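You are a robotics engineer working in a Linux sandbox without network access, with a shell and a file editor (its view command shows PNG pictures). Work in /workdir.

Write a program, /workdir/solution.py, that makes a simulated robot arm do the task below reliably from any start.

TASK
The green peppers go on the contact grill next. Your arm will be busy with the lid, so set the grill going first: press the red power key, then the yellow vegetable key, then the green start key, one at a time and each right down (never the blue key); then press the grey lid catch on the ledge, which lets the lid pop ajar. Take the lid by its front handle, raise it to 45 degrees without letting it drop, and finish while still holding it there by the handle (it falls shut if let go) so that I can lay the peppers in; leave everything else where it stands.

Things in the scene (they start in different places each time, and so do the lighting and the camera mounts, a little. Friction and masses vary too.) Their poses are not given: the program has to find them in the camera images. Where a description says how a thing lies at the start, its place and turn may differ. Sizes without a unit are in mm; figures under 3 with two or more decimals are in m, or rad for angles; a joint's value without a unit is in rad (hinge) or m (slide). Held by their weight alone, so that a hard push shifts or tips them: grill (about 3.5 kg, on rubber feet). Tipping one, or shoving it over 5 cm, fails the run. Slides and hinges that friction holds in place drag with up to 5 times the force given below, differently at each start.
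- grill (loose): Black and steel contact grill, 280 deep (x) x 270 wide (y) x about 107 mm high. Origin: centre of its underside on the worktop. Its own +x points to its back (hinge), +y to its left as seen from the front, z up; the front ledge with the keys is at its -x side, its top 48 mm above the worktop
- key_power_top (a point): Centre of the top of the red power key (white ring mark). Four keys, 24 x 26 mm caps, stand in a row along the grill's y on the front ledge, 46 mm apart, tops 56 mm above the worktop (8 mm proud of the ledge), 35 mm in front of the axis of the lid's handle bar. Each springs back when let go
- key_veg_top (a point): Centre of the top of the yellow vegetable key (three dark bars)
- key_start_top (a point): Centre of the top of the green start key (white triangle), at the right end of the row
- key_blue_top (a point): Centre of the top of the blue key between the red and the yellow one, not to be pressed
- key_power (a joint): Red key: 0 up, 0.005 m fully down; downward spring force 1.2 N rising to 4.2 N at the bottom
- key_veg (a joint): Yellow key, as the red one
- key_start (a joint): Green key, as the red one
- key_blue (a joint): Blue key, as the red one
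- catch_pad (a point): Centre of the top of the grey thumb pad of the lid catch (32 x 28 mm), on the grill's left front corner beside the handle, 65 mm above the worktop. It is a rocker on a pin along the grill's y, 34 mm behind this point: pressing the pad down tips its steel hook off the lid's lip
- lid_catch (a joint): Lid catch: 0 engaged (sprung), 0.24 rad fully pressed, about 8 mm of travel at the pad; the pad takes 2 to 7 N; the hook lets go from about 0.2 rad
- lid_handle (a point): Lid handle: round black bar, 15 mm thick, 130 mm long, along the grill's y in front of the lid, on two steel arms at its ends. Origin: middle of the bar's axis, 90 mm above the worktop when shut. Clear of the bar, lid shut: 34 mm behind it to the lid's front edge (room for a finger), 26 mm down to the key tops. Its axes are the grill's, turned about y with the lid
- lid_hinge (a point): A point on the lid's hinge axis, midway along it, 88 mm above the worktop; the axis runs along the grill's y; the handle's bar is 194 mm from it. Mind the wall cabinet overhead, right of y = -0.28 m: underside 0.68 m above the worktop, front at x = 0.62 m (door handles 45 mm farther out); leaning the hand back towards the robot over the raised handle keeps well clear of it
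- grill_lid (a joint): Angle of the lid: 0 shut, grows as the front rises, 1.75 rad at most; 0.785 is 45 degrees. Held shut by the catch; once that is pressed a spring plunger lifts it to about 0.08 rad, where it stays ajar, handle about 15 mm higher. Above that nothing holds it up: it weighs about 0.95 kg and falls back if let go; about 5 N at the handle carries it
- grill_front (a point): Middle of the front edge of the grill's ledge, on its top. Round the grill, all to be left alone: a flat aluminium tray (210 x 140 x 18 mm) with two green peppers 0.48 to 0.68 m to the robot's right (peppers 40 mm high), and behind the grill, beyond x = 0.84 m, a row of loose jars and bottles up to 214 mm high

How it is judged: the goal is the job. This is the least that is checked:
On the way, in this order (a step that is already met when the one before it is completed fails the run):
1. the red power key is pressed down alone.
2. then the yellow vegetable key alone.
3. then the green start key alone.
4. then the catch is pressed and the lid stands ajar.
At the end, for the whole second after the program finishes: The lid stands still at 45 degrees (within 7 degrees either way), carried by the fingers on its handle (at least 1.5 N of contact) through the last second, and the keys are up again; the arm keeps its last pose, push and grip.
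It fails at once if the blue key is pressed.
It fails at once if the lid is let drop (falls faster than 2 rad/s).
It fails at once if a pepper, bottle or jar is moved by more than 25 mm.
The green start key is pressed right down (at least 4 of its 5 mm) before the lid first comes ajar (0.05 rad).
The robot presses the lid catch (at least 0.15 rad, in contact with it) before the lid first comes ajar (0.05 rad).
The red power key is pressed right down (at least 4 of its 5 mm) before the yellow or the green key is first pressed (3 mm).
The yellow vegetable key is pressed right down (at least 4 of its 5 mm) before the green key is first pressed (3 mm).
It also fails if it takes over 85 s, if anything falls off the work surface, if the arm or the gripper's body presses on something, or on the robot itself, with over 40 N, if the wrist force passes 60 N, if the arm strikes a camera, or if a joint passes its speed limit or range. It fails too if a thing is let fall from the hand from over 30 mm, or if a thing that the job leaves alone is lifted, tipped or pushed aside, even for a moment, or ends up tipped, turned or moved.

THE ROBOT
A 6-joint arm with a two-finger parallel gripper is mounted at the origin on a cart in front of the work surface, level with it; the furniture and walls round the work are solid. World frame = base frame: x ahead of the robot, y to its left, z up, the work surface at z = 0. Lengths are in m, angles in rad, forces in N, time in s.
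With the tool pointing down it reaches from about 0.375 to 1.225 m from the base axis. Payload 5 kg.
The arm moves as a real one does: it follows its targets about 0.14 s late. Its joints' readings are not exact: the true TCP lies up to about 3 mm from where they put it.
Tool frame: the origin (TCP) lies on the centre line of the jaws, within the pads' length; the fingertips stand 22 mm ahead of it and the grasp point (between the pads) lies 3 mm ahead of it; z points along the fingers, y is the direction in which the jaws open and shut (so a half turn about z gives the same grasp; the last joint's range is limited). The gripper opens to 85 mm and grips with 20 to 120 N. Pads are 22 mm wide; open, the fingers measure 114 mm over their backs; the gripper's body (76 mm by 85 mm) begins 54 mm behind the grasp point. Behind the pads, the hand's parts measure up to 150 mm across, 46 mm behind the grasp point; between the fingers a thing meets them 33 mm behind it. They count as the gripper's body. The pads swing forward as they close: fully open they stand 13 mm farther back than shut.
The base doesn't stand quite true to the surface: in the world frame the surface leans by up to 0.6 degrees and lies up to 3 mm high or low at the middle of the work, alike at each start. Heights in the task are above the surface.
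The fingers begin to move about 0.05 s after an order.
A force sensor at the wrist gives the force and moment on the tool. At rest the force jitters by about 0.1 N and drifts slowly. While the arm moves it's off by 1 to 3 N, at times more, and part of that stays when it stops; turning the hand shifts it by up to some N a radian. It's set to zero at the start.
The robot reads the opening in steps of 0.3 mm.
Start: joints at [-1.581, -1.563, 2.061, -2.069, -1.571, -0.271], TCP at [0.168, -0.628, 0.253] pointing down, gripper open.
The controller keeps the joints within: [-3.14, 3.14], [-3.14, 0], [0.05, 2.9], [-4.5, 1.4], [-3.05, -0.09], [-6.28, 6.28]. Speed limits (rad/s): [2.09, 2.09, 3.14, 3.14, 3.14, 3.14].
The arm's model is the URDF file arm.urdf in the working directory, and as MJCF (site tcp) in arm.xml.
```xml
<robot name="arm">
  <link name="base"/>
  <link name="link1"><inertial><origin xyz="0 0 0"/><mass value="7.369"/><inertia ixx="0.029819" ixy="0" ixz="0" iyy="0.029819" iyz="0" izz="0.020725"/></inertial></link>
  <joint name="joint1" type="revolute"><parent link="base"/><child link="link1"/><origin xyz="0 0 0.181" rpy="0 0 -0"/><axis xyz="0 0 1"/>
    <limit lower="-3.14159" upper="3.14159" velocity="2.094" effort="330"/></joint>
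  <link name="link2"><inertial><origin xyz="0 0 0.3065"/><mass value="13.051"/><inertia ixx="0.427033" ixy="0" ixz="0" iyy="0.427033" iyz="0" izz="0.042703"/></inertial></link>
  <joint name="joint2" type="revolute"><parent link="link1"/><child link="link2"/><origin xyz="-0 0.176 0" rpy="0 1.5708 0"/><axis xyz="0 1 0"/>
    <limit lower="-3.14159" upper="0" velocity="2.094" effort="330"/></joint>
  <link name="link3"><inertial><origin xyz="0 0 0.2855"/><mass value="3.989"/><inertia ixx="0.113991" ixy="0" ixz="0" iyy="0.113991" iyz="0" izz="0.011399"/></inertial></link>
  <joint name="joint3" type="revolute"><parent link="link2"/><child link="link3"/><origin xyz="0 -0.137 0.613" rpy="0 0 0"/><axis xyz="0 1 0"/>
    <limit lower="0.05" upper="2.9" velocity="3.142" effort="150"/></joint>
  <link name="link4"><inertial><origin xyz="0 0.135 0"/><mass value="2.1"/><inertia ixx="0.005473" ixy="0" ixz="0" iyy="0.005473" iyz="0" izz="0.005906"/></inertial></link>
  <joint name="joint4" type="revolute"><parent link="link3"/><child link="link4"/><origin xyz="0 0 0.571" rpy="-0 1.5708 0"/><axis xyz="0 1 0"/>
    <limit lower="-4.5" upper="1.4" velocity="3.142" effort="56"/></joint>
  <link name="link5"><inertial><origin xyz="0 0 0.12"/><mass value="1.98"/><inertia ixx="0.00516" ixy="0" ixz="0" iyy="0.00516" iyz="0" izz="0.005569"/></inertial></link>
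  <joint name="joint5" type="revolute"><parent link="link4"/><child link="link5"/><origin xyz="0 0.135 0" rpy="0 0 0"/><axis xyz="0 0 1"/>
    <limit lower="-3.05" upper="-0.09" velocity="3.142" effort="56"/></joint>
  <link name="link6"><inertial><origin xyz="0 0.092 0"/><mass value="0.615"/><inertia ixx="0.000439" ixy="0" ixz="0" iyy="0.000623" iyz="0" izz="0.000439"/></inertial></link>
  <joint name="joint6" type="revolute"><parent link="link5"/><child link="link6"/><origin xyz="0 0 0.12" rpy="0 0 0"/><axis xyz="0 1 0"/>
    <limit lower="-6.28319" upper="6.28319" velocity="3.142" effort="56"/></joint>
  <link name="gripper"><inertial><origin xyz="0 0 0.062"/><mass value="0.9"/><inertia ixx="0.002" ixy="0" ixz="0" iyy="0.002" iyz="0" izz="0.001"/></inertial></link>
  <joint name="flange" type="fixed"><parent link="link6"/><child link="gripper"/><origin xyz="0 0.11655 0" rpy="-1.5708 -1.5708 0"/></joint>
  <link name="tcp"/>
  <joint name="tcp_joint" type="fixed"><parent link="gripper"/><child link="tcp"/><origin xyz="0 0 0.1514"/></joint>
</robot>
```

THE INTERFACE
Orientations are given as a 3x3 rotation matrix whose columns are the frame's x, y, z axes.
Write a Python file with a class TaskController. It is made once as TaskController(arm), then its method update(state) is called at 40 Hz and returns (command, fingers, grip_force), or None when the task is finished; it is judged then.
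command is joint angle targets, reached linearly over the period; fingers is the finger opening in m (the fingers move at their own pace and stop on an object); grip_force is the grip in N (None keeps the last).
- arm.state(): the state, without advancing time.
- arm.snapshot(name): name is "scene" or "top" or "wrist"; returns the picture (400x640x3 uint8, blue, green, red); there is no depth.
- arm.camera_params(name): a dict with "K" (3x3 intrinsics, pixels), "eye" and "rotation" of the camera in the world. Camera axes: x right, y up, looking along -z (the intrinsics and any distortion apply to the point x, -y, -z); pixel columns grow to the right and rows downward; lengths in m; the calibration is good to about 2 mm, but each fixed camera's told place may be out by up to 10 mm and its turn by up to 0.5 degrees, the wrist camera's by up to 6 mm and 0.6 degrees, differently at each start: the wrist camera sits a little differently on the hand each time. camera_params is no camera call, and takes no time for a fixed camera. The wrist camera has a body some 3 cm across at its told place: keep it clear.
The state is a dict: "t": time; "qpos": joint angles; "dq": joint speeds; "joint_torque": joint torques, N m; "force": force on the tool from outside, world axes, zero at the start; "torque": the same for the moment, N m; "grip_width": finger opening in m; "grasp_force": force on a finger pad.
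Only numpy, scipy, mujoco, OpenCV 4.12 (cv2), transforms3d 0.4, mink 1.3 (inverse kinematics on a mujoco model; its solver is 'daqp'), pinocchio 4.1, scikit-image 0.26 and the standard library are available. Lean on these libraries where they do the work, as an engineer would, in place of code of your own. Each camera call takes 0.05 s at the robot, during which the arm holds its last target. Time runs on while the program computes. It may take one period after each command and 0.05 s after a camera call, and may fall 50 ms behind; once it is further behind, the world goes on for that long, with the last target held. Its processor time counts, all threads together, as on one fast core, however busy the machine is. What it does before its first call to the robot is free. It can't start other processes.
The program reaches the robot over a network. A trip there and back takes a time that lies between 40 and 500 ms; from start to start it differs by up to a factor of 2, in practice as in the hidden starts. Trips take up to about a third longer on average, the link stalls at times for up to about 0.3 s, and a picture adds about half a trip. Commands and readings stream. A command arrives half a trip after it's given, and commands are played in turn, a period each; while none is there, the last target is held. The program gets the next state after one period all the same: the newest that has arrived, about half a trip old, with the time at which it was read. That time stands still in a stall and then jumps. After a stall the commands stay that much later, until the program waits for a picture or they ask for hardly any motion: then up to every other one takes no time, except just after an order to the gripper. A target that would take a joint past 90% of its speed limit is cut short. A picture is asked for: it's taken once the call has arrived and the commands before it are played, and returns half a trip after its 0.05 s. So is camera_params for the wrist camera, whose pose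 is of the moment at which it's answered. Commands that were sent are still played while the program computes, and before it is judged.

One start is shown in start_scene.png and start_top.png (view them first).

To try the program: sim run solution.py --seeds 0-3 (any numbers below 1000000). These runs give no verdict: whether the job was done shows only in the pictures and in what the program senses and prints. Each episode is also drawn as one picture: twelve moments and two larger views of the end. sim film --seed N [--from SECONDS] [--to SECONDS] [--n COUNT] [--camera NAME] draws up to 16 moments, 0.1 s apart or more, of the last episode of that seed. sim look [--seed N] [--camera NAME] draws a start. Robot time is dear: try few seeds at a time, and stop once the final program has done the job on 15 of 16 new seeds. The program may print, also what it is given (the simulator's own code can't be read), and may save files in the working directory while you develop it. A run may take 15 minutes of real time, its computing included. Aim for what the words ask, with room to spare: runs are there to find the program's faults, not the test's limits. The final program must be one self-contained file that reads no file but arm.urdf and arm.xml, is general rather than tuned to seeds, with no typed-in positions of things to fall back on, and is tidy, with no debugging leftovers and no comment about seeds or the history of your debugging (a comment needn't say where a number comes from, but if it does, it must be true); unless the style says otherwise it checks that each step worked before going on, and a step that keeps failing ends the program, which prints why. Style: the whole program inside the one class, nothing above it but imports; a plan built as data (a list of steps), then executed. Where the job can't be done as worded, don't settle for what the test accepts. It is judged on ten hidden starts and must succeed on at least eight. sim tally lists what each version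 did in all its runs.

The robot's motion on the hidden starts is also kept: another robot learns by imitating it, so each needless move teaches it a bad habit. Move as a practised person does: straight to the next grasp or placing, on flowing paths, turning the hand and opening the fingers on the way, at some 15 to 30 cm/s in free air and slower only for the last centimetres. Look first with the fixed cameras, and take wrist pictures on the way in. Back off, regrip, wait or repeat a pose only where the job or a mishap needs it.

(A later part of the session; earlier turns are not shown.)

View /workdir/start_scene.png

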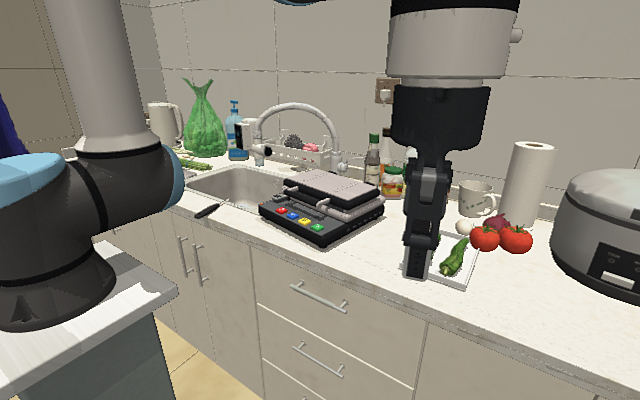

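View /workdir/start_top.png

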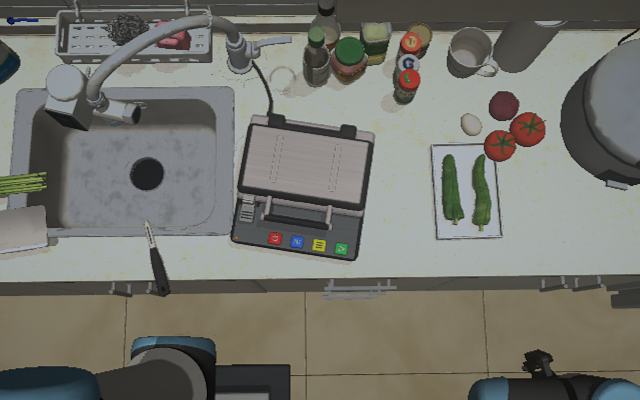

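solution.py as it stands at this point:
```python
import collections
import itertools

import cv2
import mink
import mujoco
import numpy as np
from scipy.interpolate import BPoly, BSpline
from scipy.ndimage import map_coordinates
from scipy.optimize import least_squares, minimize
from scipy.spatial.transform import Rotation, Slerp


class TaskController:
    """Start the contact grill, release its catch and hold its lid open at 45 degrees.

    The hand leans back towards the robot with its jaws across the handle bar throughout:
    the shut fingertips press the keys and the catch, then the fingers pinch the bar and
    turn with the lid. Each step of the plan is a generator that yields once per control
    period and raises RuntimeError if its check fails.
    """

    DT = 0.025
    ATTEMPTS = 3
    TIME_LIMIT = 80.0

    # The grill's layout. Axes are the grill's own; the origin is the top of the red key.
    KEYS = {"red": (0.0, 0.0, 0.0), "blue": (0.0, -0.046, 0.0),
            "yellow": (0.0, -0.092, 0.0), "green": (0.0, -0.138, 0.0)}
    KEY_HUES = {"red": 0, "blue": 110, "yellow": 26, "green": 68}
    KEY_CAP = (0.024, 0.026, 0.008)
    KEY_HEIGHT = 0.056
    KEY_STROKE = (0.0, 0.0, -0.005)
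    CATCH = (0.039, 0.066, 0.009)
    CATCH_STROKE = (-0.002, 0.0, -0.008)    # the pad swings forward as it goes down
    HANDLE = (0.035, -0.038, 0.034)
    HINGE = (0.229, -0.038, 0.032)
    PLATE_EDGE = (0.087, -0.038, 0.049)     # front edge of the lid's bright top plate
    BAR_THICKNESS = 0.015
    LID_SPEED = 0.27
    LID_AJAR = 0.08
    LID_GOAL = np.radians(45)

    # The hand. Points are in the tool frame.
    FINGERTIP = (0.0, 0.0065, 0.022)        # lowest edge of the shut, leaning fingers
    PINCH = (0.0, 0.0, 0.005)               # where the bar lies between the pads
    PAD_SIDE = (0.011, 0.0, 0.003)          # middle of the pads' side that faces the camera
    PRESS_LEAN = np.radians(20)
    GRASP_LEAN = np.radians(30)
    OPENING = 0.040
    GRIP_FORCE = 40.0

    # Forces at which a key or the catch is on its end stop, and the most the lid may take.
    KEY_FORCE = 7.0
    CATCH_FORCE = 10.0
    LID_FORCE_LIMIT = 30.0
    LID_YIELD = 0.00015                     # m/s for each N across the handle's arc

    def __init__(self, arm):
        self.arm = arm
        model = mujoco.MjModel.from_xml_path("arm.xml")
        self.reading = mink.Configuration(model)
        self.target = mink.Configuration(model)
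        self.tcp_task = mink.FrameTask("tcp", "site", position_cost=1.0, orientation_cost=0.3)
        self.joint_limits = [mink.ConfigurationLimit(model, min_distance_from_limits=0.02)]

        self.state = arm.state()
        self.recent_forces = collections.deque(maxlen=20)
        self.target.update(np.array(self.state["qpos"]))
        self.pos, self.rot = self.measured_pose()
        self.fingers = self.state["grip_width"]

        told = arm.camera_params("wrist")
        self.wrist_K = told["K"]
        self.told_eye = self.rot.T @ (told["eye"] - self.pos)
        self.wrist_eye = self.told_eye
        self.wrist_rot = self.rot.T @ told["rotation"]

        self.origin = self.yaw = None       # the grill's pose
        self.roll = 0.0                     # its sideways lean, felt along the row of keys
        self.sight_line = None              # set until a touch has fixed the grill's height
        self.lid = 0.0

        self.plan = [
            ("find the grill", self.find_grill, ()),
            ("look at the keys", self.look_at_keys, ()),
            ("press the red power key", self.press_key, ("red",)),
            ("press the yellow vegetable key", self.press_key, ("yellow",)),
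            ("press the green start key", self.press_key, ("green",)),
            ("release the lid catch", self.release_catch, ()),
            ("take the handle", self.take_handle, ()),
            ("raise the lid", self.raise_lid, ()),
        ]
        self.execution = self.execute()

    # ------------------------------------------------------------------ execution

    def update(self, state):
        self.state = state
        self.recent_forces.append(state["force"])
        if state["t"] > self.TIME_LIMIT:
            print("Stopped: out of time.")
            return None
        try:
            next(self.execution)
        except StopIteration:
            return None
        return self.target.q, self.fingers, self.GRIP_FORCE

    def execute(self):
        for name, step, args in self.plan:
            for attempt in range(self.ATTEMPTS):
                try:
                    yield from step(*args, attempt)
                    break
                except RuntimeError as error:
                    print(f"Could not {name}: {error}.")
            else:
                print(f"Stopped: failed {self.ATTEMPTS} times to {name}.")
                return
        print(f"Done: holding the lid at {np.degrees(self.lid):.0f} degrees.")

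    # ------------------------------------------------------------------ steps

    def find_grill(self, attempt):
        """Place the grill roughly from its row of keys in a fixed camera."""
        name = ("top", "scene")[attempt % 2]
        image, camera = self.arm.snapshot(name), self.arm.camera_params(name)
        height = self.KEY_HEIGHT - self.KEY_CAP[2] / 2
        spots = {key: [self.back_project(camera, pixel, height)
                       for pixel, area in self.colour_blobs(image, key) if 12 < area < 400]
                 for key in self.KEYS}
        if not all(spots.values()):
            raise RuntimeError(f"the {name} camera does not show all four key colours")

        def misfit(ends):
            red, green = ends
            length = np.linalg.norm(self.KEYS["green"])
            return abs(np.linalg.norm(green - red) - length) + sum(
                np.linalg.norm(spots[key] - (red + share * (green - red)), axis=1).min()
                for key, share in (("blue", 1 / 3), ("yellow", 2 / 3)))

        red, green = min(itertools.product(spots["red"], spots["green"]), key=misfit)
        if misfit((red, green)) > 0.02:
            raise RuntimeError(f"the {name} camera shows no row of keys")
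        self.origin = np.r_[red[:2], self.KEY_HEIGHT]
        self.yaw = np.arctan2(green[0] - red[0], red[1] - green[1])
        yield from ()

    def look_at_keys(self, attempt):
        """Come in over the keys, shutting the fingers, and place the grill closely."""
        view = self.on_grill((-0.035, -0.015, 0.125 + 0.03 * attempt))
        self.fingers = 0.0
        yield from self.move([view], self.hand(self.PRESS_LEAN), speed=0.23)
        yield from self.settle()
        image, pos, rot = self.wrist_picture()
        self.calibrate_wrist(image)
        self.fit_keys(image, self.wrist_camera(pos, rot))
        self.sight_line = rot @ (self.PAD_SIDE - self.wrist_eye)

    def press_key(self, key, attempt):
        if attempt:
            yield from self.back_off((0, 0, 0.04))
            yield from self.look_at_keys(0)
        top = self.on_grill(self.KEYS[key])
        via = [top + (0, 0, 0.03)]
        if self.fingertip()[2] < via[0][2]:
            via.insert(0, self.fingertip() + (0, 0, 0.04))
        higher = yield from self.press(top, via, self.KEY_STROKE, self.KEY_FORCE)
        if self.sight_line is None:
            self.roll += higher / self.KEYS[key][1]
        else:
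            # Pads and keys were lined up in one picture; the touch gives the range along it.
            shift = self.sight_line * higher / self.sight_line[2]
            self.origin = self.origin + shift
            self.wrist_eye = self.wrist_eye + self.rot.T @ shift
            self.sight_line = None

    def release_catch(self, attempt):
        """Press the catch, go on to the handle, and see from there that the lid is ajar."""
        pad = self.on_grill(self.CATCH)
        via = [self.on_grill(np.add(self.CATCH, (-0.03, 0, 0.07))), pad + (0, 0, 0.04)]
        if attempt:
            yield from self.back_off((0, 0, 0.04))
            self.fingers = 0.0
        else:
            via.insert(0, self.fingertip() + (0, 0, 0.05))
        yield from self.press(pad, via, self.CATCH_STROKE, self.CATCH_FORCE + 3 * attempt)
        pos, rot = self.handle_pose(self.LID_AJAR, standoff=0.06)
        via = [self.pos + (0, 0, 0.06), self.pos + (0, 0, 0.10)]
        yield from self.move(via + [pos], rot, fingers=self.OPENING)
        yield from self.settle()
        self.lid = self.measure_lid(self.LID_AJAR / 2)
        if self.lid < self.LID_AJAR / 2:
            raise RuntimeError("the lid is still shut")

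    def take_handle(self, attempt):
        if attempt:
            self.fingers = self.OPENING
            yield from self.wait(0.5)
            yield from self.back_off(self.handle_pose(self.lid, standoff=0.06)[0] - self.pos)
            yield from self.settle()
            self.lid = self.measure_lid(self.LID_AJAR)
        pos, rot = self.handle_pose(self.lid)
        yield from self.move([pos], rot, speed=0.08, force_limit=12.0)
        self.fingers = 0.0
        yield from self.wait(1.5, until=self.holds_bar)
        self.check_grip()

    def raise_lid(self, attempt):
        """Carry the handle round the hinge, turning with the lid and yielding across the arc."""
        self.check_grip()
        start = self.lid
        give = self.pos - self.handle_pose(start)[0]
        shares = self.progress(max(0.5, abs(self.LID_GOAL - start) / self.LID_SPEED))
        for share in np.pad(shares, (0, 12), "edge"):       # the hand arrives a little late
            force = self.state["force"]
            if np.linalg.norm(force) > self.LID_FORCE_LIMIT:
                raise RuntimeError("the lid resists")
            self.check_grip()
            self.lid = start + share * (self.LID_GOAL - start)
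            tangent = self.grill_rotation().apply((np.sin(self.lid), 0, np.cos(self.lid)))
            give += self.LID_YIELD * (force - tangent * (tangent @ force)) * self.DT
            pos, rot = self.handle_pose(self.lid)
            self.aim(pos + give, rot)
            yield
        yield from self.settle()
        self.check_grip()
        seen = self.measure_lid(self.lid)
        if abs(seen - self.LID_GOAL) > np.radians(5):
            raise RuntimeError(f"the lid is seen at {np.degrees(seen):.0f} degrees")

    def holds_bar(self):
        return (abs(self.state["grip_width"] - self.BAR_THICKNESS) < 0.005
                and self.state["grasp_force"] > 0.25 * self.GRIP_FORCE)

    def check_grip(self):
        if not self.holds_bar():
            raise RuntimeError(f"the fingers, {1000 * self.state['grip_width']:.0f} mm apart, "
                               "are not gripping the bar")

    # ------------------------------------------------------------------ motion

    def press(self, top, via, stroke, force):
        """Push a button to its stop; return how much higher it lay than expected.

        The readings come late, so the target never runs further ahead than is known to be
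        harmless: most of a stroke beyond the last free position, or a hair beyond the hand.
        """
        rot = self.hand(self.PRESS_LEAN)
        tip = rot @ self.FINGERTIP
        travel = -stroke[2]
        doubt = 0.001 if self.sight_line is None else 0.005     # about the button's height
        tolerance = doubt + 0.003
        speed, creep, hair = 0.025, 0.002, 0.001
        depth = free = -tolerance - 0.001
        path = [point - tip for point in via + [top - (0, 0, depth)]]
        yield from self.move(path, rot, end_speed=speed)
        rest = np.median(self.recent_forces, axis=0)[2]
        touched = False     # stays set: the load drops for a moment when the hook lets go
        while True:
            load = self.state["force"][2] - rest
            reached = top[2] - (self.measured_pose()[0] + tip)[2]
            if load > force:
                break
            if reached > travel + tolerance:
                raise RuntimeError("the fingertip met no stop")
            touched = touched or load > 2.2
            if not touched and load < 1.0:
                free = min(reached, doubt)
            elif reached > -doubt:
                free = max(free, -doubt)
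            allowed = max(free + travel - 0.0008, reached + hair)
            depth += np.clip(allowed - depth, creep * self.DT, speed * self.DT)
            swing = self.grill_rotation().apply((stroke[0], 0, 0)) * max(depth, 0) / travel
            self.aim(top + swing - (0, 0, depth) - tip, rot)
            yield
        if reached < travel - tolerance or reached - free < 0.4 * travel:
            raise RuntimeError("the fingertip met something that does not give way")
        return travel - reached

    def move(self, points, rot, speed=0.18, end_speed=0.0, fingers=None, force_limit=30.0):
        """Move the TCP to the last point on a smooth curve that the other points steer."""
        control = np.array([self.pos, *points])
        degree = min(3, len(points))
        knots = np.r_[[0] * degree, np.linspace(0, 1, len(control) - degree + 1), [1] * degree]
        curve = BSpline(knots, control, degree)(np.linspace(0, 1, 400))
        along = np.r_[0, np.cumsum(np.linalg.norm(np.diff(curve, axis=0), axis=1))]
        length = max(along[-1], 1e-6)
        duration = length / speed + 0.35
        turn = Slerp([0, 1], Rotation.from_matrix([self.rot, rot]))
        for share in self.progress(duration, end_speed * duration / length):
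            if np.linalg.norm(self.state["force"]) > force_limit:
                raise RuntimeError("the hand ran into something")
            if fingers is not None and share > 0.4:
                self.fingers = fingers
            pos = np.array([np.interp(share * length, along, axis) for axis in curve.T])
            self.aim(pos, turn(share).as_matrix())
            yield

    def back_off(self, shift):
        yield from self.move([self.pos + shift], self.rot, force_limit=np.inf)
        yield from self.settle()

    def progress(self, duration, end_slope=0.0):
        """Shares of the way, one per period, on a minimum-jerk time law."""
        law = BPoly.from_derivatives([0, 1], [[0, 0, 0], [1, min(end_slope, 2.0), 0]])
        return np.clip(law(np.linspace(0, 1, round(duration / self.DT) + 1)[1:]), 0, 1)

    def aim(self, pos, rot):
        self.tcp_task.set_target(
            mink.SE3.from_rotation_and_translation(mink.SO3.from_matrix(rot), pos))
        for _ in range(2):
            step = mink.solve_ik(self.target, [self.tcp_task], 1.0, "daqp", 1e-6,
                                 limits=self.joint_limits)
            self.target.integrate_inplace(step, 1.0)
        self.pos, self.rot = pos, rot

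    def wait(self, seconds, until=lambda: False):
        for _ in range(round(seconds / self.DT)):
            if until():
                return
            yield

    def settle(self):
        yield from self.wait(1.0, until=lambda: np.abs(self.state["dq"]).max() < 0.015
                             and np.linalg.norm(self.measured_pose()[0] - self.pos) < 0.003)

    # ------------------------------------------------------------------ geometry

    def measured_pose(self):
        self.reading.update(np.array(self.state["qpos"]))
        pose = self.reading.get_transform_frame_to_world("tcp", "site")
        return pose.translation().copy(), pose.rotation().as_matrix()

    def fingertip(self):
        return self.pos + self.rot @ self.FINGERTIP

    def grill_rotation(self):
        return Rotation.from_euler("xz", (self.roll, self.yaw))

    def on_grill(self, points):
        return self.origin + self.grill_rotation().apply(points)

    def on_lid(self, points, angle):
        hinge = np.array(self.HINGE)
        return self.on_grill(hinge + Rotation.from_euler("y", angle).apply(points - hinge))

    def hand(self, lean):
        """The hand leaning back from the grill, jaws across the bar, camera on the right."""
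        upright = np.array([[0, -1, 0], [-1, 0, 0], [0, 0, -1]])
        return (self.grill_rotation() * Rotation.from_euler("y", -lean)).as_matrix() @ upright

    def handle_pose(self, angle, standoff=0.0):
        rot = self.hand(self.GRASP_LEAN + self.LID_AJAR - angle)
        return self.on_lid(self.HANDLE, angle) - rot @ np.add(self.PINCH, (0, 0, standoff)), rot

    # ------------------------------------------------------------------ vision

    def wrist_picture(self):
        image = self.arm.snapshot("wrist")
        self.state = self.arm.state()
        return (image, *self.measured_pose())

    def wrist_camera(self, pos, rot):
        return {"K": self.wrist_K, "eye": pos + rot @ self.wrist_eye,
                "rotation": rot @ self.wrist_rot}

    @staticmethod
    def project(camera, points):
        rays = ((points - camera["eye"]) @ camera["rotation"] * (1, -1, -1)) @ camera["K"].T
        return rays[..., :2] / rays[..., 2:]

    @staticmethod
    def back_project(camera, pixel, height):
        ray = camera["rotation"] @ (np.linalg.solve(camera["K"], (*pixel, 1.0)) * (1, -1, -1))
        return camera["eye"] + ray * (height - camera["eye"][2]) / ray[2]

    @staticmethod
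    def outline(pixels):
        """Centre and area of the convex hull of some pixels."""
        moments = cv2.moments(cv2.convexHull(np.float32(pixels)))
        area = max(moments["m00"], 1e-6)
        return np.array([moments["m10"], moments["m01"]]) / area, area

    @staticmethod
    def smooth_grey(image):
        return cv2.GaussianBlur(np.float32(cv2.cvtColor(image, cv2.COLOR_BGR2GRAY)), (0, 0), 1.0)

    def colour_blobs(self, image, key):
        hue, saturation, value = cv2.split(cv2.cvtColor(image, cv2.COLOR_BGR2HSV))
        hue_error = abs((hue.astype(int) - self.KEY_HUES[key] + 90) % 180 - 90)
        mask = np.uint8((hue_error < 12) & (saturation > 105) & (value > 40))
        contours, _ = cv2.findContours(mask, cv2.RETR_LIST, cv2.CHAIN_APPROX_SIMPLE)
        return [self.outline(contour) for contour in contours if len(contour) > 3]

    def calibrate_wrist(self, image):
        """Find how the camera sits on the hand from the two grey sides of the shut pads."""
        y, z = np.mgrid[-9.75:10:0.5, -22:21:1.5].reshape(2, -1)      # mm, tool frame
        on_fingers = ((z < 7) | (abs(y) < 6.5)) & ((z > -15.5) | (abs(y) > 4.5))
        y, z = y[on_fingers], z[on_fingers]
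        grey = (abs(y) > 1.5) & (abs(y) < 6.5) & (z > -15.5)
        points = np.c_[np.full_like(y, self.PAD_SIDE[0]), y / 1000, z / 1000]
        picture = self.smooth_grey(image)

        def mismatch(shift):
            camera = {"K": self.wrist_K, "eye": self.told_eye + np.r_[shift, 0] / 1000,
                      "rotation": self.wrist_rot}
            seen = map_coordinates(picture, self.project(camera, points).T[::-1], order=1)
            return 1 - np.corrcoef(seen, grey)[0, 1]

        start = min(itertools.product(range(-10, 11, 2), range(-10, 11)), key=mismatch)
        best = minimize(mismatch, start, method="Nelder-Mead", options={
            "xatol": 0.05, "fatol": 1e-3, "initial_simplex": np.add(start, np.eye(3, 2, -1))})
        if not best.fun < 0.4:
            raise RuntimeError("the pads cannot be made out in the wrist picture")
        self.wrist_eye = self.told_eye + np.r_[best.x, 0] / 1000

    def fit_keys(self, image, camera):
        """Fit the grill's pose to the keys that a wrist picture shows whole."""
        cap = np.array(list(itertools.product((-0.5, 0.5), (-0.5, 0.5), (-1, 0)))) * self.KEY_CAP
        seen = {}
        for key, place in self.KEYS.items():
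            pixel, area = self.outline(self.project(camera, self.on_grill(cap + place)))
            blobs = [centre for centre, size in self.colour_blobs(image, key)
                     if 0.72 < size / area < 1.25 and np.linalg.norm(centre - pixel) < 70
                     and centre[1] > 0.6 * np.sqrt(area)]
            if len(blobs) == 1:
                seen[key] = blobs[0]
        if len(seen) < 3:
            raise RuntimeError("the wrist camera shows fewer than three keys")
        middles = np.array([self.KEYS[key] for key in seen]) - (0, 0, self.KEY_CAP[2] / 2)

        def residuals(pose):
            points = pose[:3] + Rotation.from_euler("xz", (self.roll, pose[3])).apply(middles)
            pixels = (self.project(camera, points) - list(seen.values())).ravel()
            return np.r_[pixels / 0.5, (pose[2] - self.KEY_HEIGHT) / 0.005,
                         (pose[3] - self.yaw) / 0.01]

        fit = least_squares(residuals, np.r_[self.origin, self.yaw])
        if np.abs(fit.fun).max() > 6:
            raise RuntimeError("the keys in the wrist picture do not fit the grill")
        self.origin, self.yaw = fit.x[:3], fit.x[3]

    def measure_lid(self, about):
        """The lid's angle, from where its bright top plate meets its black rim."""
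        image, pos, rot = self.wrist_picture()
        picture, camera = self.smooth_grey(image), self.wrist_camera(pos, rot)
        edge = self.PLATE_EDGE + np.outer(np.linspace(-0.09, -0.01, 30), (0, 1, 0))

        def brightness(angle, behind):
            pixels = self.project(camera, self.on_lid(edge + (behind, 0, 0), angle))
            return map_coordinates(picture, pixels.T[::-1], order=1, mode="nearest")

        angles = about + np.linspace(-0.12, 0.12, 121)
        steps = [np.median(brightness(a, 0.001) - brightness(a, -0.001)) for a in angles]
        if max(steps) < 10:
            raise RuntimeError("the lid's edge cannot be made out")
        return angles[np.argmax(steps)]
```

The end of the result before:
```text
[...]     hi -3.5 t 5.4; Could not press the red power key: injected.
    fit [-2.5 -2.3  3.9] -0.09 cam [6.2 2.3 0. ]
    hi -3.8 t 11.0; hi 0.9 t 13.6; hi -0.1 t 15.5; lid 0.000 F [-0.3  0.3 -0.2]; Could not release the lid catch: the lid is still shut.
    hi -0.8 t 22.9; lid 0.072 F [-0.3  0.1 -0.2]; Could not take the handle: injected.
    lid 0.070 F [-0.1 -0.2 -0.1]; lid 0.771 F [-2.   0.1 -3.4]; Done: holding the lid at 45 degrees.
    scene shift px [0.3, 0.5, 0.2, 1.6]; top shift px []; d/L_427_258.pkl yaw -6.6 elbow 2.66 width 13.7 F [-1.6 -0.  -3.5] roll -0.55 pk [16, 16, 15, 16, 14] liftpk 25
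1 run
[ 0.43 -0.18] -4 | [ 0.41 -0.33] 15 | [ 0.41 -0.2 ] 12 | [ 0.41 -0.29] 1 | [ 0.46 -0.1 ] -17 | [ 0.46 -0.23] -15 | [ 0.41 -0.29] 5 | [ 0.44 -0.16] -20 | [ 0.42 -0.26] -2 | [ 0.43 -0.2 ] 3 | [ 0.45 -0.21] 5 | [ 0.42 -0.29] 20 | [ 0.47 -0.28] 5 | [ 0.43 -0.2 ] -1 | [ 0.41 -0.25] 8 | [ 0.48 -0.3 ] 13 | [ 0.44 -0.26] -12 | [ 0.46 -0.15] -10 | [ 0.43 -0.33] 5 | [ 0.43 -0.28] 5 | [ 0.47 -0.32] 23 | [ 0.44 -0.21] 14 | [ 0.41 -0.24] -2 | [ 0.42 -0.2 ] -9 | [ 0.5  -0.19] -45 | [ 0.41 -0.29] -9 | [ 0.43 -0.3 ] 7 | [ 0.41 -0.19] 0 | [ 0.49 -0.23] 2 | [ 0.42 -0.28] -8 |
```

```bash
cd /workdir; cp $(sed -n 25p looks.txt) m.png; sim run dev.py --seeds 224 | grep -v drawn; cp $(ls -t pics/film_*_224.png | head -1) m2.png
```

View /workdir/m.png

View /workdir/m2.png

```text
seed 224: ran (22.7 s)
  peaks (forces smoothed over 0.04 s; joint_speed as a share of its limit): {'wrist_N': 17.87, 'joint_speed': 0.41}
  printed:
    fit [ 8.4 -3.3 -4. ] -0.25 cam [ 4.4 -3.2  0. ]
    hi 1.0 t 6.5; hi 0.5 t 8.7; hi 0.0 t 10.7; hi -0.9 t 14.6; lid 0.076 F [ 0.5  0.  -0. ]; lid 0.771 F [-0.8  0.9 -2.8]; Done: holding the lid at 45 degrees.
    scene shift px [0.1, 0.2, 0.3, 0.0]; top shift px [0.0, 3.0]; d/L_507_186.pkl yaw -39.4 elbow 2.66 width 13.7 F [-1.   0.9 -2.4] roll -0.33 pk [15, 17, 16, 14] liftpk 17
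1 run
```

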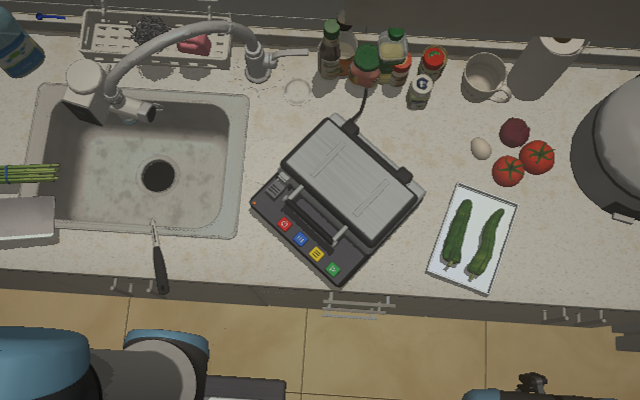

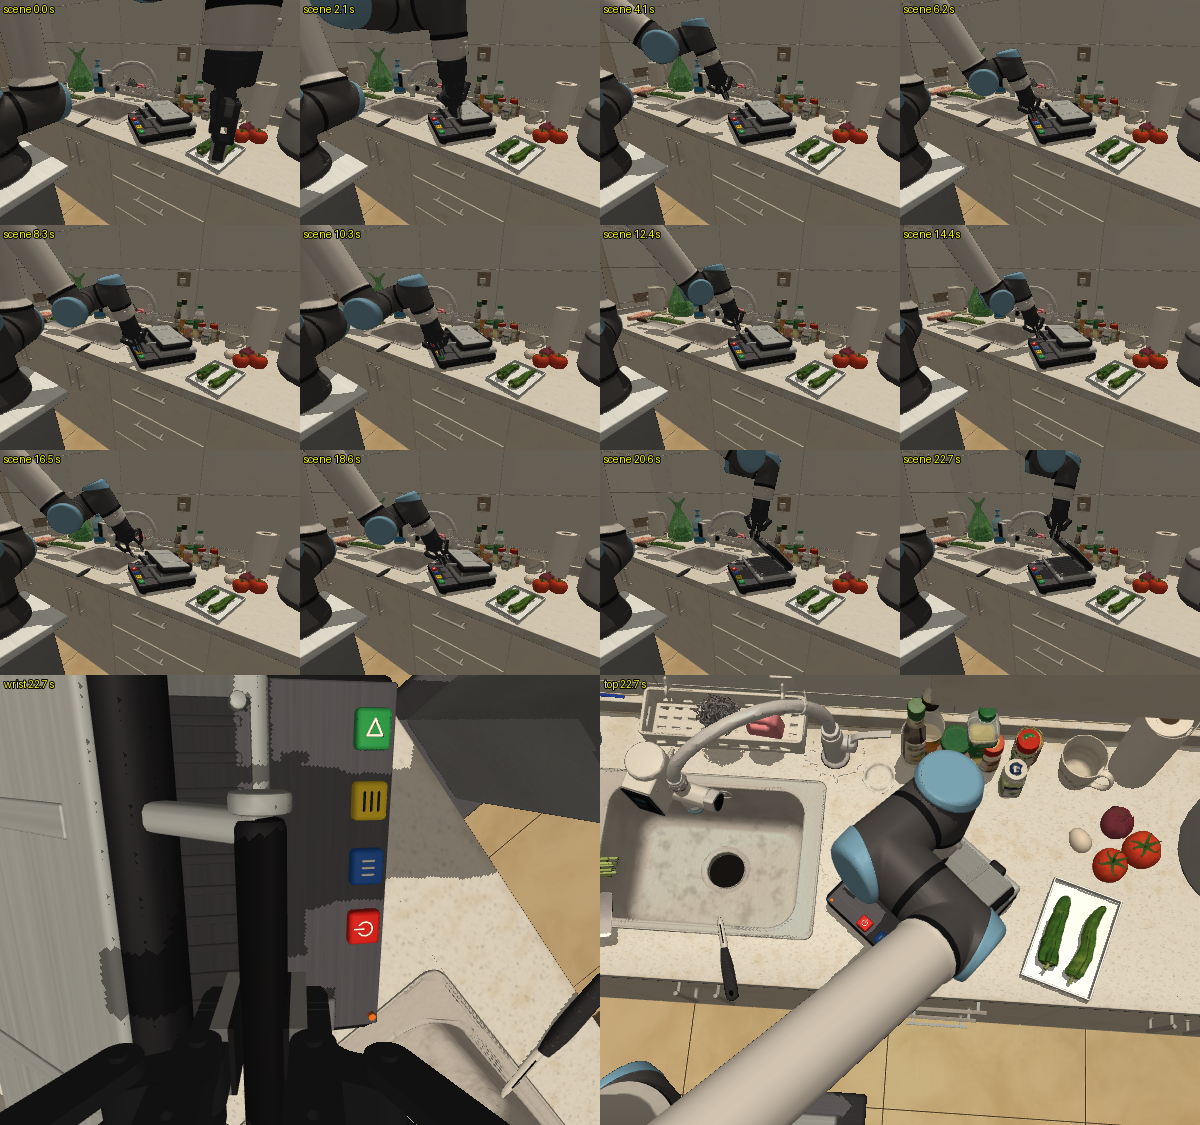

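```bash
cd /workdir; python3 - <<'E'
s=open('solution.py').read()
a="""            raise RuntimeError(f"the lid is seen at {np.degrees(seen):.0f} degrees")
"""
s=s.replace(a,a+"        self.lid = seen\n")
open('solution.py','w').write(s)
import pickle,glob,numpy as np
from solution import TaskController as T
o=pickle.load(open(sorted(glob.glob('d/q*'))[0],'rb'))
class A:
    def state(s): return dict(t=0,qpos=np.array([-1.581,-1.563,2.061,-2.069,-1.571,-.271]),grip_width=.08,force=np.zeros(3))
    def camera_params(s,n): return o['a'][1]
for x,y,yaw in [(.41,-.1,0),(.42,-.08,-10),(.44,-.1,-20),(.48,-.1,-40),(.40,-.15,10),(.40,-.3,40),(.41,-.15,30),(.5,-.35,0)]:
    c=T(A()); c.origin=np.array([x,y,.056]); c.yaw=np.radians(yaw); Q=[]
    r=c.hand(c.PRESS_LEAN)
    for p,R in [(c.on_grill((-.035,-.015,.125)),r)]+[(c.on_grill(k)-r@c.FINGERTIP,r) for k in [*c.KEYS.values(),c.CATCH]]+[c.handle_pose(.08,.06),c.handle_pose(.08),c.handle_pose(.785)]:
        for _ in c.move([p],R): Q.append(c.target.q)
    Q=np.array(Q); print(x,y,yaw,Q.min(0).round(2),Q.max(0).round(2),'wrist top z %.2f'%(max(c.target.data.xpos[4:7,2])+.065))
E
cat solution.py | sed -n 1,275p; awk 'length>100' solution.py
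```

```text
0.41 -0.1 0 [-1.58 -2.23  2.06 -2.87 -1.67 -0.27] [-0.56 -1.56  2.8  -1.92 -1.12  1.02] wrist top z 0.58
0.42 -0.08 -10 [-1.58 -2.24  2.06 -3.01 -1.64 -0.27] [-0.49 -1.56  2.8  -1.9  -1.22  1.27] wrist top z 0.58
0.44 -0.1 -20 [-1.58 -2.16  2.06 -3.12 -1.62 -0.27] [-0.48 -1.56  2.77 -1.9  -1.32  1.44] wrist top z 0.58
0.48 -0.1 -40 [-1.58 -2.05  2.06 -3.21 -1.67 -0.27] [-0.4  -1.5   2.77 -1.89 -1.43  1.85] wrist top z 0.58
0.4 -0.15 10 [-1.58 -2.15  2.06 -2.7  -1.7  -0.27] [-0.6  -1.56  2.76 -1.95 -1.06  0.81] wrist top z 0.58
0.4 -0.3 40 [-1.58 -1.75  2.06 -2.38 -1.75 -0.42] [-0.72 -1.38  2.6  -2.04 -1.08  0.15] wrist top z 0.56
0.41 -0.15 30 [-1.58 -2.02  2.06 -2.54 -1.73 -0.28] [-0.51 -1.53  2.74 -2.   -1.05  0.54] wrist top z 0.57
0.5 -0.35 0 [-1.58 -1.68  1.89 -2.82 -1.7  -0.27] [-0.78 -1.31  2.45 -1.94 -1.1   0.8 ] wrist top z 0.58
import collections
import itertools

import cv2
import mink
import mujoco
import numpy as np
from scipy.interpolate import BPoly, BSpline
from scipy.ndimage import map_coordinates
from scipy.optimize import least_squares, minimize
from scipy.spatial.transform import Rotation, Slerp


class TaskController:
    """Start the contact grill, release its catch and hold its lid open at 45 degrees.

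    The hand leans back towards the robot with its jaws across the handle bar throughout:
    the shut fingertips press the keys and the catch, then the fingers pinch the bar and
    turn with the lid. Each step of the plan is a generator that yields once per control
    period and raises RuntimeError if its check fails.
    """

    DT = 0.025
    ATTEMPTS = 3
    TIME_LIMIT = 80.0

    # The grill's layout. Axes are the grill's own; the origin is the top of the red key.
    KEYS = {"red": (0.0, 0.0, 0.0), "blue": (0.0, -0.046, 0.0),
            "yellow": (0.0, -0.092, 0.0), "green": (0.0, -0.138, 0.0)}
    KEY_HUES = {"red": 0, "blue": 110, "yellow": 26, "green": 68}
    KEY_CAP = (0.024, 0.026, 0.008)
    KEY_HEIGHT = 0.056
    KEY_STROKE = (0.0, 0.0, -0.005)
    CATCH = (0.039, 0.066, 0.009)
    CATCH_STROKE = (-0.002, 0.0, -0.008)    # the pad swings forward as it goes down
    HANDLE = (0.035, -0.038, 0.034)
    HINGE = (0.229, -0.038, 0.032)
    PLATE_EDGE = (0.087, -0.038, 0.049)     # front edge of the lid's bright top plate
    BAR_THICKNESS = 0.015
    LID_SPEED = 0.27
    LID_AJAR = 0.08
    LID_GOAL = np.radians(45)

    # The hand. Points are in the tool frame.
    FINGERTIP = (0.0, 0.0065, 0.022)        # lowest edge of the shut, leaning fingers
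    PINCH = (0.0, 0.0, 0.005)               # where the bar lies between the pads
    PAD_SIDE = (0.011, 0.0, 0.003)          # middle of the pads' side that faces the camera
    PRESS_LEAN = np.radians(20)
    GRASP_LEAN = np.radians(30)
    OPENING = 0.040
    GRIP_FORCE = 40.0

    # Forces at which a key or the catch is on its end stop, and the most the lid may take.
    KEY_FORCE = 7.0
    CATCH_FORCE = 10.0
    LID_FORCE_LIMIT = 30.0
    LID_YIELD = 0.00015                     # m/s for each N across the handle's arc

    def __init__(self, arm):
        self.arm = arm
        model = mujoco.MjModel.from_xml_path("arm.xml")
        self.reading = mink.Configuration(model)
        self.target = mink.Configuration(model)
        self.tcp_task = mink.FrameTask("tcp", "site", position_cost=1.0, orientation_cost=0.3)
        self.joint_limits = [mink.ConfigurationLimit(model, min_distance_from_limits=0.02)]

        self.state = arm.state()
        self.recent_forces = collections.deque(maxlen=20)
        self.target.update(np.array(self.state["qpos"]))
        self.pos, self.rot = self.measured_pose()
        self.fingers = self.state["grip_width"]

        told = arm.camera_params("wrist")
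        self.wrist_K = told["K"]
        self.told_eye = self.rot.T @ (told["eye"] - self.pos)
        self.wrist_eye = self.told_eye
        self.wrist_rot = self.rot.T @ told["rotation"]

        self.origin = self.yaw = None       # the grill's pose
        self.roll = 0.0                     # its sideways lean, felt along the row of keys
        self.sight_line = None              # set until a touch has fixed the grill's height
        self.lid = 0.0

        self.plan = [
            ("find the grill", self.find_grill, ()),
            ("look at the keys", self.look_at_keys, ()),
            ("press the red power key", self.press_key, ("red",)),
            ("press the yellow vegetable key", self.press_key, ("yellow",)),
            ("press the green start key", self.press_key, ("green",)),
            ("release the lid catch", self.release_catch, ()),
            ("take the handle", self.take_handle, ()),
            ("raise the lid", self.raise_lid, ()),
        ]
        self.execution = self.execute()

    # ------------------------------------------------------------------ execution

    def update(self, state):
        self.state = state
        self.recent_forces.append(state["force"])
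        if state["t"] > self.TIME_LIMIT:
            print("Stopped: out of time.")
            return None
        try:
            next(self.execution)
        except StopIteration:
            return None
        return self.target.q, self.fingers, self.GRIP_FORCE

    def execute(self):
        for name, step, args in self.plan:
            for attempt in range(self.ATTEMPTS):
                try:
                    yield from step(*args, attempt)
                    break
                except RuntimeError as error:
                    print(f"Could not {name}: {error}.")
            else:
                print(f"Stopped: failed {self.ATTEMPTS} times to {name}.")
                return
        print(f"Done: holding the lid at {np.degrees(self.lid):.0f} degrees.")

    # ------------------------------------------------------------------ steps

    def find_grill(self, attempt):
        """Place the grill roughly from its row of keys in a fixed camera."""
        name = ("top", "scene")[attempt % 2]
        image, camera = self.arm.snapshot(name), self.arm.camera_params(name)
        height = self.KEY_HEIGHT - self.KEY_CAP[2] / 2
        spots = {key: [self.back_project(camera, pixel, height)
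                       for pixel, area in self.colour_blobs(image, key) if 12 < area < 400]
                 for key in self.KEYS}
        if not all(spots.values()):
            raise RuntimeError(f"the {name} camera does not show all four key colours")

        def misfit(ends):
            red, green = ends
            length = np.linalg.norm(self.KEYS["green"])
            return abs(np.linalg.norm(green - red) - length) + sum(
                np.linalg.norm(spots[key] - (red + share * (green - red)), axis=1).min()
                for key, share in (("blue", 1 / 3), ("yellow", 2 / 3)))

        red, green = min(itertools.product(spots["red"], spots["green"]), key=misfit)
        if misfit((red, green)) > 0.02:
            raise RuntimeError(f"the {name} camera shows no row of keys")
        self.origin = np.r_[red[:2], self.KEY_HEIGHT]
        self.yaw = np.arctan2(green[0] - red[0], red[1] - green[1])
        yield from ()

    def look_at_keys(self, attempt):
        """Come in over the keys, shutting the fingers, and place the grill closely."""
        view = self.on_grill((-0.035, -0.015, 0.125 + 0.03 * attempt))
        self.fingers = 0.0
        yield from self.move([view], self.hand(self.PRESS_LEAN), speed=0.23)
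        yield from self.settle()
        image, pos, rot = self.wrist_picture()
        self.calibrate_wrist(image)
        self.fit_keys(image, self.wrist_camera(pos, rot))
        self.sight_line = rot @ (self.PAD_SIDE - self.wrist_eye)

    def press_key(self, key, attempt):
        if attempt:
            yield from self.back_off((0, 0, 0.04))
            yield from self.look_at_keys(0)
        top = self.on_grill(self.KEYS[key])
        via = [top + (0, 0, 0.03)]
        if self.fingertip()[2] < via[0][2]:
            via.insert(0, self.fingertip() + (0, 0, 0.04))
        higher = yield from self.press(top, via, self.KEY_STROKE, self.KEY_FORCE)
        if self.sight_line is None:
            self.roll += higher / self.KEYS[key][1]
        else:
            # Pads and keys were lined up in one picture; the touch gives the range along it.
            shift = self.sight_line * higher / self.sight_line[2]
            self.origin = self.origin + shift
            self.wrist_eye = self.wrist_eye + self.rot.T @ shift
            self.sight_line = None

    def release_catch(self, attempt):
        """Press the catch, go on to the handle, and see from there that the lid is ajar."""
        pad = self.on_grill(self.CATCH)
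        via = [self.on_grill(np.add(self.CATCH, (-0.03, 0, 0.07))), pad + (0, 0, 0.04)]
        if attempt:
            yield from self.back_off((0, 0, 0.04))
            self.fingers = 0.0
        else:
            via.insert(0, self.fingertip() + (0, 0, 0.05))
        yield from self.press(pad, via, self.CATCH_STROKE, self.CATCH_FORCE + 3 * attempt)
        pos, rot = self.handle_pose(self.LID_AJAR, standoff=0.06)
        via = [self.pos + (0, 0, 0.06), self.pos + (0, 0, 0.10)]
        yield from self.move(via + [pos], rot, fingers=self.OPENING)
        yield from self.settle()
        self.lid = self.measure_lid(self.LID_AJAR / 2)
        if self.lid < self.LID_AJAR / 2:
            raise RuntimeError("the lid is still shut")

    def take_handle(self, attempt):
        if attempt:
            self.fingers = self.OPENING
            yield from self.wait(0.5)
            yield from self.back_off(self.handle_pose(self.lid, standoff=0.06)[0] - self.pos)
            yield from self.settle()
            self.lid = self.measure_lid(self.LID_AJAR)
        pos, rot = self.handle_pose(self.lid)
        yield from self.move([pos], rot, speed=0.08, force_limit=12.0)
        self.fingers = 0.0
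        yield from self.wait(1.5, until=self.holds_bar)
        self.check_grip()

    def raise_lid(self, attempt):
        """Carry the handle round the hinge, turning with the lid and yielding across the arc."""
        self.check_grip()
        start = self.lid
        give = self.pos - self.handle_pose(start)[0]
        shares = self.progress(max(0.5, abs(self.LID_GOAL - start) / self.LID_SPEED))
        for share in np.pad(shares, (0, 12), "edge"):       # the hand arrives a little late
            force = self.state["force"]
            if np.linalg.norm(force) > self.LID_FORCE_LIMIT:
                raise RuntimeError("the lid resists")
            self.check_grip()
            self.lid = start + share * (self.LID_GOAL - start)
            tangent = self.grill_rotation().apply((np.sin(self.lid), 0, np.cos(self.lid)))
            give += self.LID_YIELD * (force - tangent * (tangent @ force)) * self.DT
            pos, rot = self.handle_pose(self.lid)
            self.aim(pos + give, rot)
            yield
        yield from self.settle()
        self.check_grip()
        seen = self.measure_lid(self.lid)
        if abs(seen - self.LID_GOAL) > np.radians(5):
            raise RuntimeError(f"the lid is seen at {np.degrees(seen):.0f} degrees")
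        self.lid = seen

    def holds_bar(self):
        return (abs(self.state["grip_width"] - self.BAR_THICKNESS) < 0.005
                and self.state["grasp_force"] > 0.25 * self.GRIP_FORCE)

    def check_grip(self):
        if not self.holds_bar():
            raise RuntimeError(f"the fingers, {1000 * self.state['grip_width']:.0f} mm apart, "
                               "are not gripping the bar")

    # ------------------------------------------------------------------ motion

    def press(self, top, via, stroke, force):
        """Push a button to its stop; return how much higher it lay than expected.

        The readings come late, so the target never runs further ahead than is known to be
        harmless: most of a stroke beyond the last free position, or a hair beyond the hand.
        """
        rot = self.hand(self.PRESS_LEAN)
        tip = rot @ self.FINGERTIP
        travel = -stroke[2]
        doubt = 0.001 if self.sight_line is None else 0.005     # about the button's height
        tolerance = doubt + 0.003
        speed, creep, hair = 0.025, 0.002, 0.001
        depth = free = -tolerance - 0.001
        path = [point - tip for point in via + [top - (0, 0, depth)]]
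        yield from self.move(path, rot, end_speed=speed)
        rest = np.median(self.recent_forces, axis=0)[2]
        touched = False     # stays set: the load drops for a moment when the hook lets go
        while True:
            load = self.state["force"][2] - rest
            reached = top[2] - (self.measured_pose()[0] + tip)[2]
            if load > force:
                break
            if reached > travel + tolerance:
                raise RuntimeError("the fingertip met no stop")
            touched = touched or load > 2.2
            if not touched and load < 1.0:
                free = min(reached, doubt)
            elif reached > -doubt:
                free = max(free, -doubt)
            allowed = max(free + travel - 0.0008, reached + hair)
            depth += np.clip(allowed - depth, creep * self.DT, speed * self.DT)
```

```bash
cd /workdir; python3 - <<'E'
s=open('solution.py').read()
a="""[0] - self.pos)
            yield from self.settle()
"""
assert s.count(a)==1
open('solution.py','w').write(s.replace(a,"[0] - self.pos)\n"))
E
sim run solution.py --seeds 1000-1007 | grep -v -e drawn -e printed:
```

```text
seed 1000: ran (21.42 s)
  peaks (forces smoothed over 0.04 s; joint_speed as a share of its limit): {'wrist_N': 19.35, 'joint_speed': 0.31}
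    Done: holding the lid at 44 degrees.
seed 1001: ran (20.63 s)
  peaks (forces smoothed over 0.04 s; joint_speed as a share of its limit): {'wrist_N': 16.93, 'joint_speed': 0.25}
    Done: holding the lid at 44 degrees.
seed 1002: ran (21.05 s)
  peaks (forces smoothed over 0.04 s; joint_speed as a share of its limit): {'wrist_N': 18.45, 'joint_speed': 0.29}
    Done: holding the lid at 44 degrees.
seed 1003: ran (20.77 s)
  peaks (forces smoothed over 0.04 s; joint_speed as a share of its limit): {'wrist_N': 17.5, 'joint_speed': 0.23}
    Done: holding the lid at 45 degrees.
seed 1004: ran (21.43 s)
  peaks (forces smoothed over 0.04 s; joint_speed as a share of its limit): {'wrist_N': 16.79, 'joint_speed': 0.23}
    Done: holding the lid at 44 degrees.
seed 1005: ran (21.65 s)
  peaks (forces smoothed over 0.04 s; joint_speed as a share of its limit): {'wrist_N': 17.71, 'joint_speed': 0.29}
    Done: holding the lid at 44 degrees.
seed 1006: ran (20.22 s)
  peaks (forces smoothed over 0.04 s; joint_speed as a share of its limit): {'wrist_N': 17.26, 'joint_speed': 0.24}
    Done: holding the lid at 44 degrees.
seed 1007: ran (20.1 s)
  peaks (forces smoothed over 0.04 s; joint_speed as a share of its limit): {'wrist_N': 18.86, 'joint_speed': 0.26}
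    Done: holding the lid at 44 degrees.
8 run
```

```bash
cd /workdir; sim run solution.py --seeds 1008-1015 | grep -v -e drawn -e printed:; sim tally; python3 - <<'E'
import cv2,glob,numpy as np,os
T=[]
for s in range(1000,1016):
    im=cv2.imread(max(glob.glob(f'pics/film_*_{s}.png'),key=os.path.getmtime))
    T.append(np.hstack([im[:225,:300],im[450:675,900:]]))
cv2.imwrite('m.png',np.vstack([np.hstack(T[i:i+2]) for i in range(0,16,2)]))
E
```

View /workdir/m.png

```text
seed 1008: ran (20.22 s)
  peaks (forces smoothed over 0.04 s; joint_speed as a share of its limit): {'wrist_N': 17.41, 'joint_speed': 0.22}
    Done: holding the lid at 45 degrees.
seed 1009: ran (20.27 s)
  peaks (forces smoothed over 0.04 s; joint_speed as a share of its limit): {'wrist_N': 18.05, 'joint_speed': 0.3}
    Done: holding the lid at 44 degrees.
seed 1010: ran (21.0 s)
  peaks (forces smoothed over 0.04 s; joint_speed as a share of its limit): {'wrist_N': 18.37, 'joint_speed': 0.33}
    Done: holding the lid at 44 degrees.
seed 1011: ran (23.59 s)
  peaks (forces smoothed over 0.04 s; joint_speed as a share of its limit): {'wrist_N': 22.44, 'joint_speed': 0.36}
    Done: holding the lid at 44 degrees.
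seed 1012: ran (21.55 s)
  peaks (forces smoothed over 0.04 s; joint_speed as a share of its limit): {'wrist_N': 18.12, 'joint_speed': 0.28}
    Done: holding the lid at 45 degrees.
seed 1013: ran (22.02 s)
  peaks (forces smoothed over 0.04 s; joint_speed as a share of its limit): {'wrist_N': 17.38, 'joint_speed': 0.26}
    Done: holding the lid at 44 degrees.
seed 1014: ran (20.38 s)
  peaks (forces smoothed over 0.04 s; joint_speed as a share of its limit): {'wrist_N': 17.8, 'joint_speed': 0.3}
    Done: holding the lid at 44 degrees.
seed 1015: ran (20.28 s)
  peaks (forces smoothed over 0.04 s; joint_speed as a share of its limit): {'wrist_N': 22.91, 'joint_speed': 0.3}
    Done: holding the lid at 44 degrees.
8 run
version 1, probe.py: 2 runs, on seeds 1-2; peak wrist force 0 N, highest fall 0 mm, largest shift of a thing to be left alone 0 mm
version 2, probe2.py: 3 runs, on seeds 1-3; peak wrist force 1 N, highest fall 0 mm, largest shift of a thing to be left alone 0 mm
version 3, probe3.py: 2 runs, on seeds 4-5; peak wrist force 0 N, highest fall 0 mm, largest shift of a thing to be left alone 0 mm
version 4, dev.py: 1 runs, on seeds 1; peak wrist force 34 N, highest fall 0 mm, largest shift of a thing to be left alone 0 mm
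version 5, dev.py: 4 runs, on seeds 1-4; peak wrist force 63 N, highest fall 0 mm, largest shift of a thing to be left alone 0 mm
version 6, dev.py: 4 runs, on seeds 1-4; peak wrist force 23 N, highest fall 0 mm, largest shift of a thing to be left alone 0 mm
version 7, dev.py: 6 runs, on seeds 10-15; peak wrist force 22 N, highest fall 0 mm, largest shift of a thing to be left alone 0 mm
version 8, inj.py: 1 runs, on seeds 16; peak wrist force 18 N, highest fall 0 mm, largest shift of a thing to be left alone 0 mm
version 9, dev.py: 1 runs, on seeds 224; peak wrist force 18 N, highest fall 0 mm, largest shift of a thing to be left alone 0 mm
version 10, solution.py as it stands: 16 runs, on seeds 1000-1015; peak wrist force 23 N, highest fall 0 mm, largest shift of a thing to be left alone 0 mm
```

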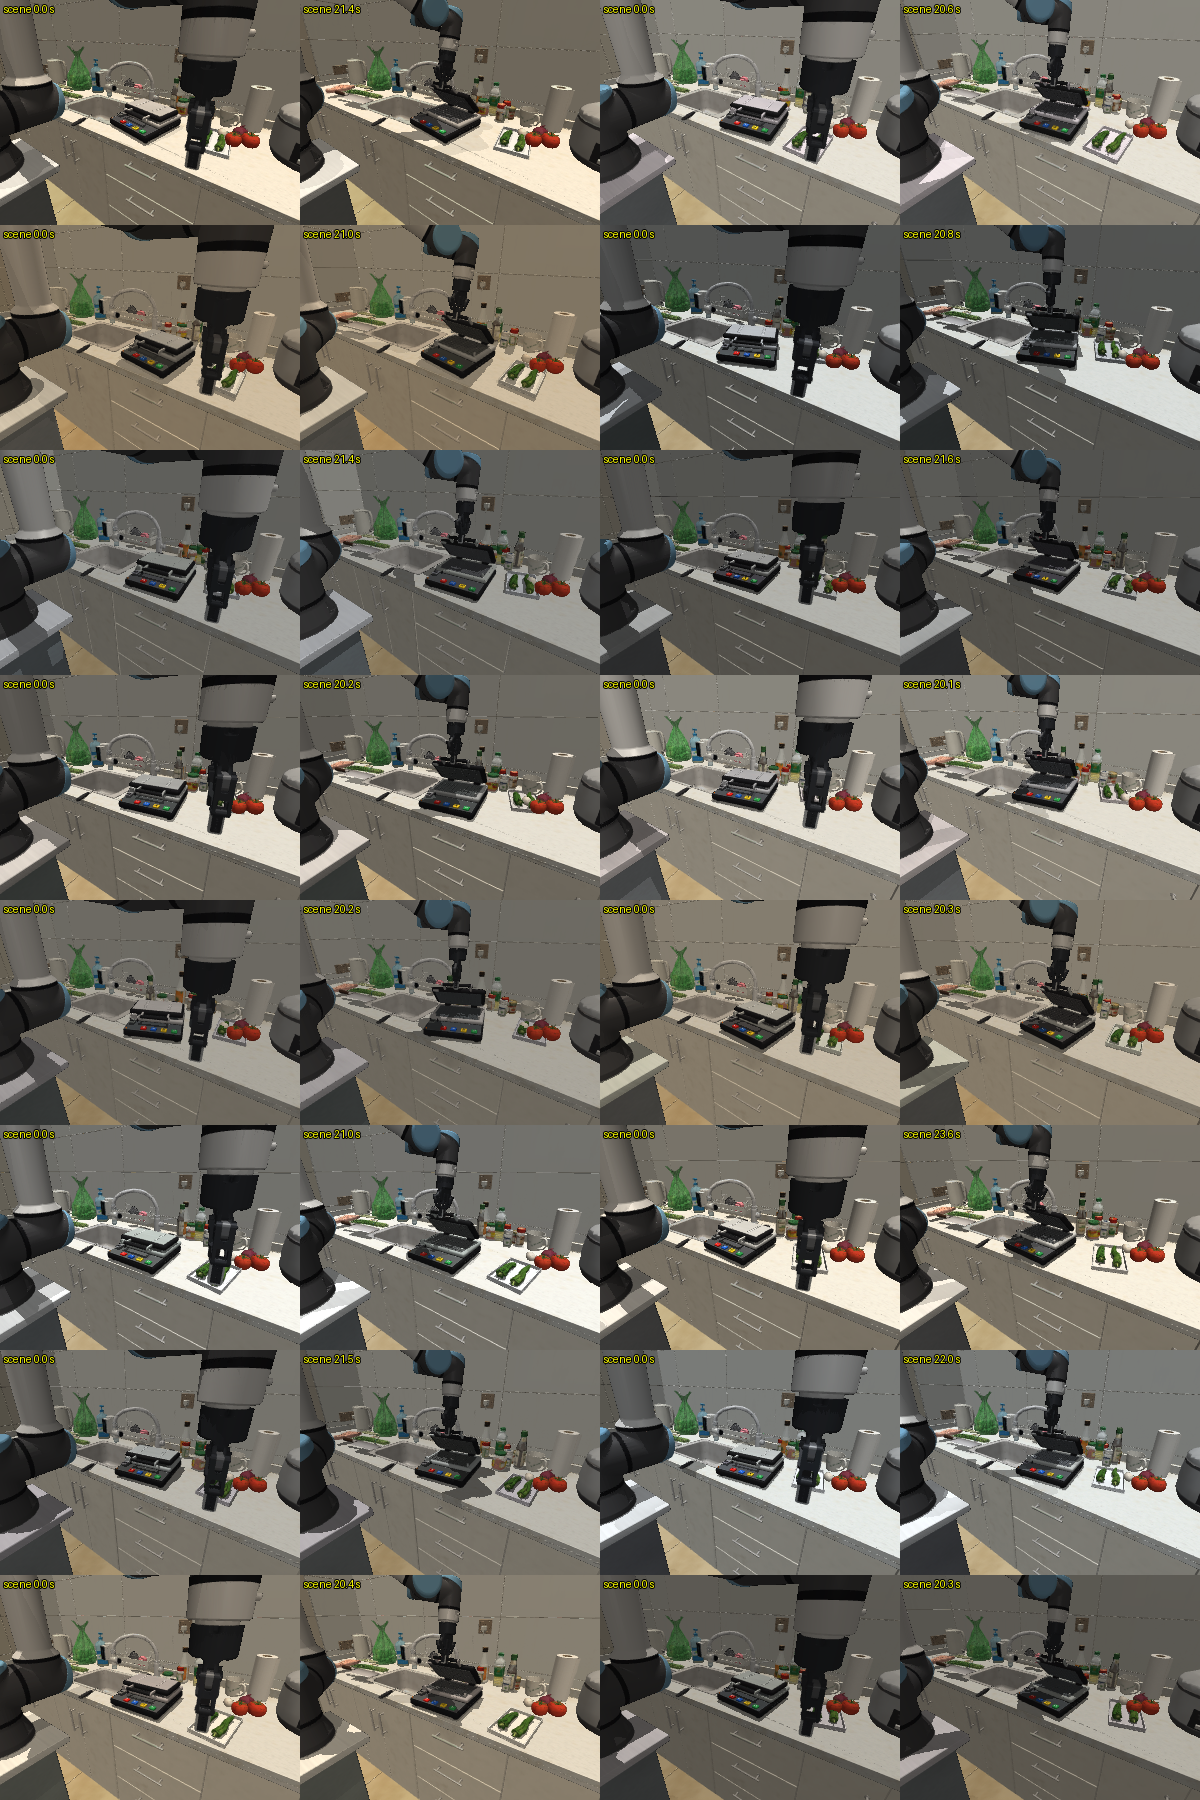

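```bash
cd /workdir; rm -rf probe*.py ba.py z.py edge.py pl.py mkdev.py dev.py inj.py looks.txt m.png m2.png d __pycache__; ls
```

```text
arm.urdf
arm.xml
pics
solution.py
start_scene.png
start_top.png
```

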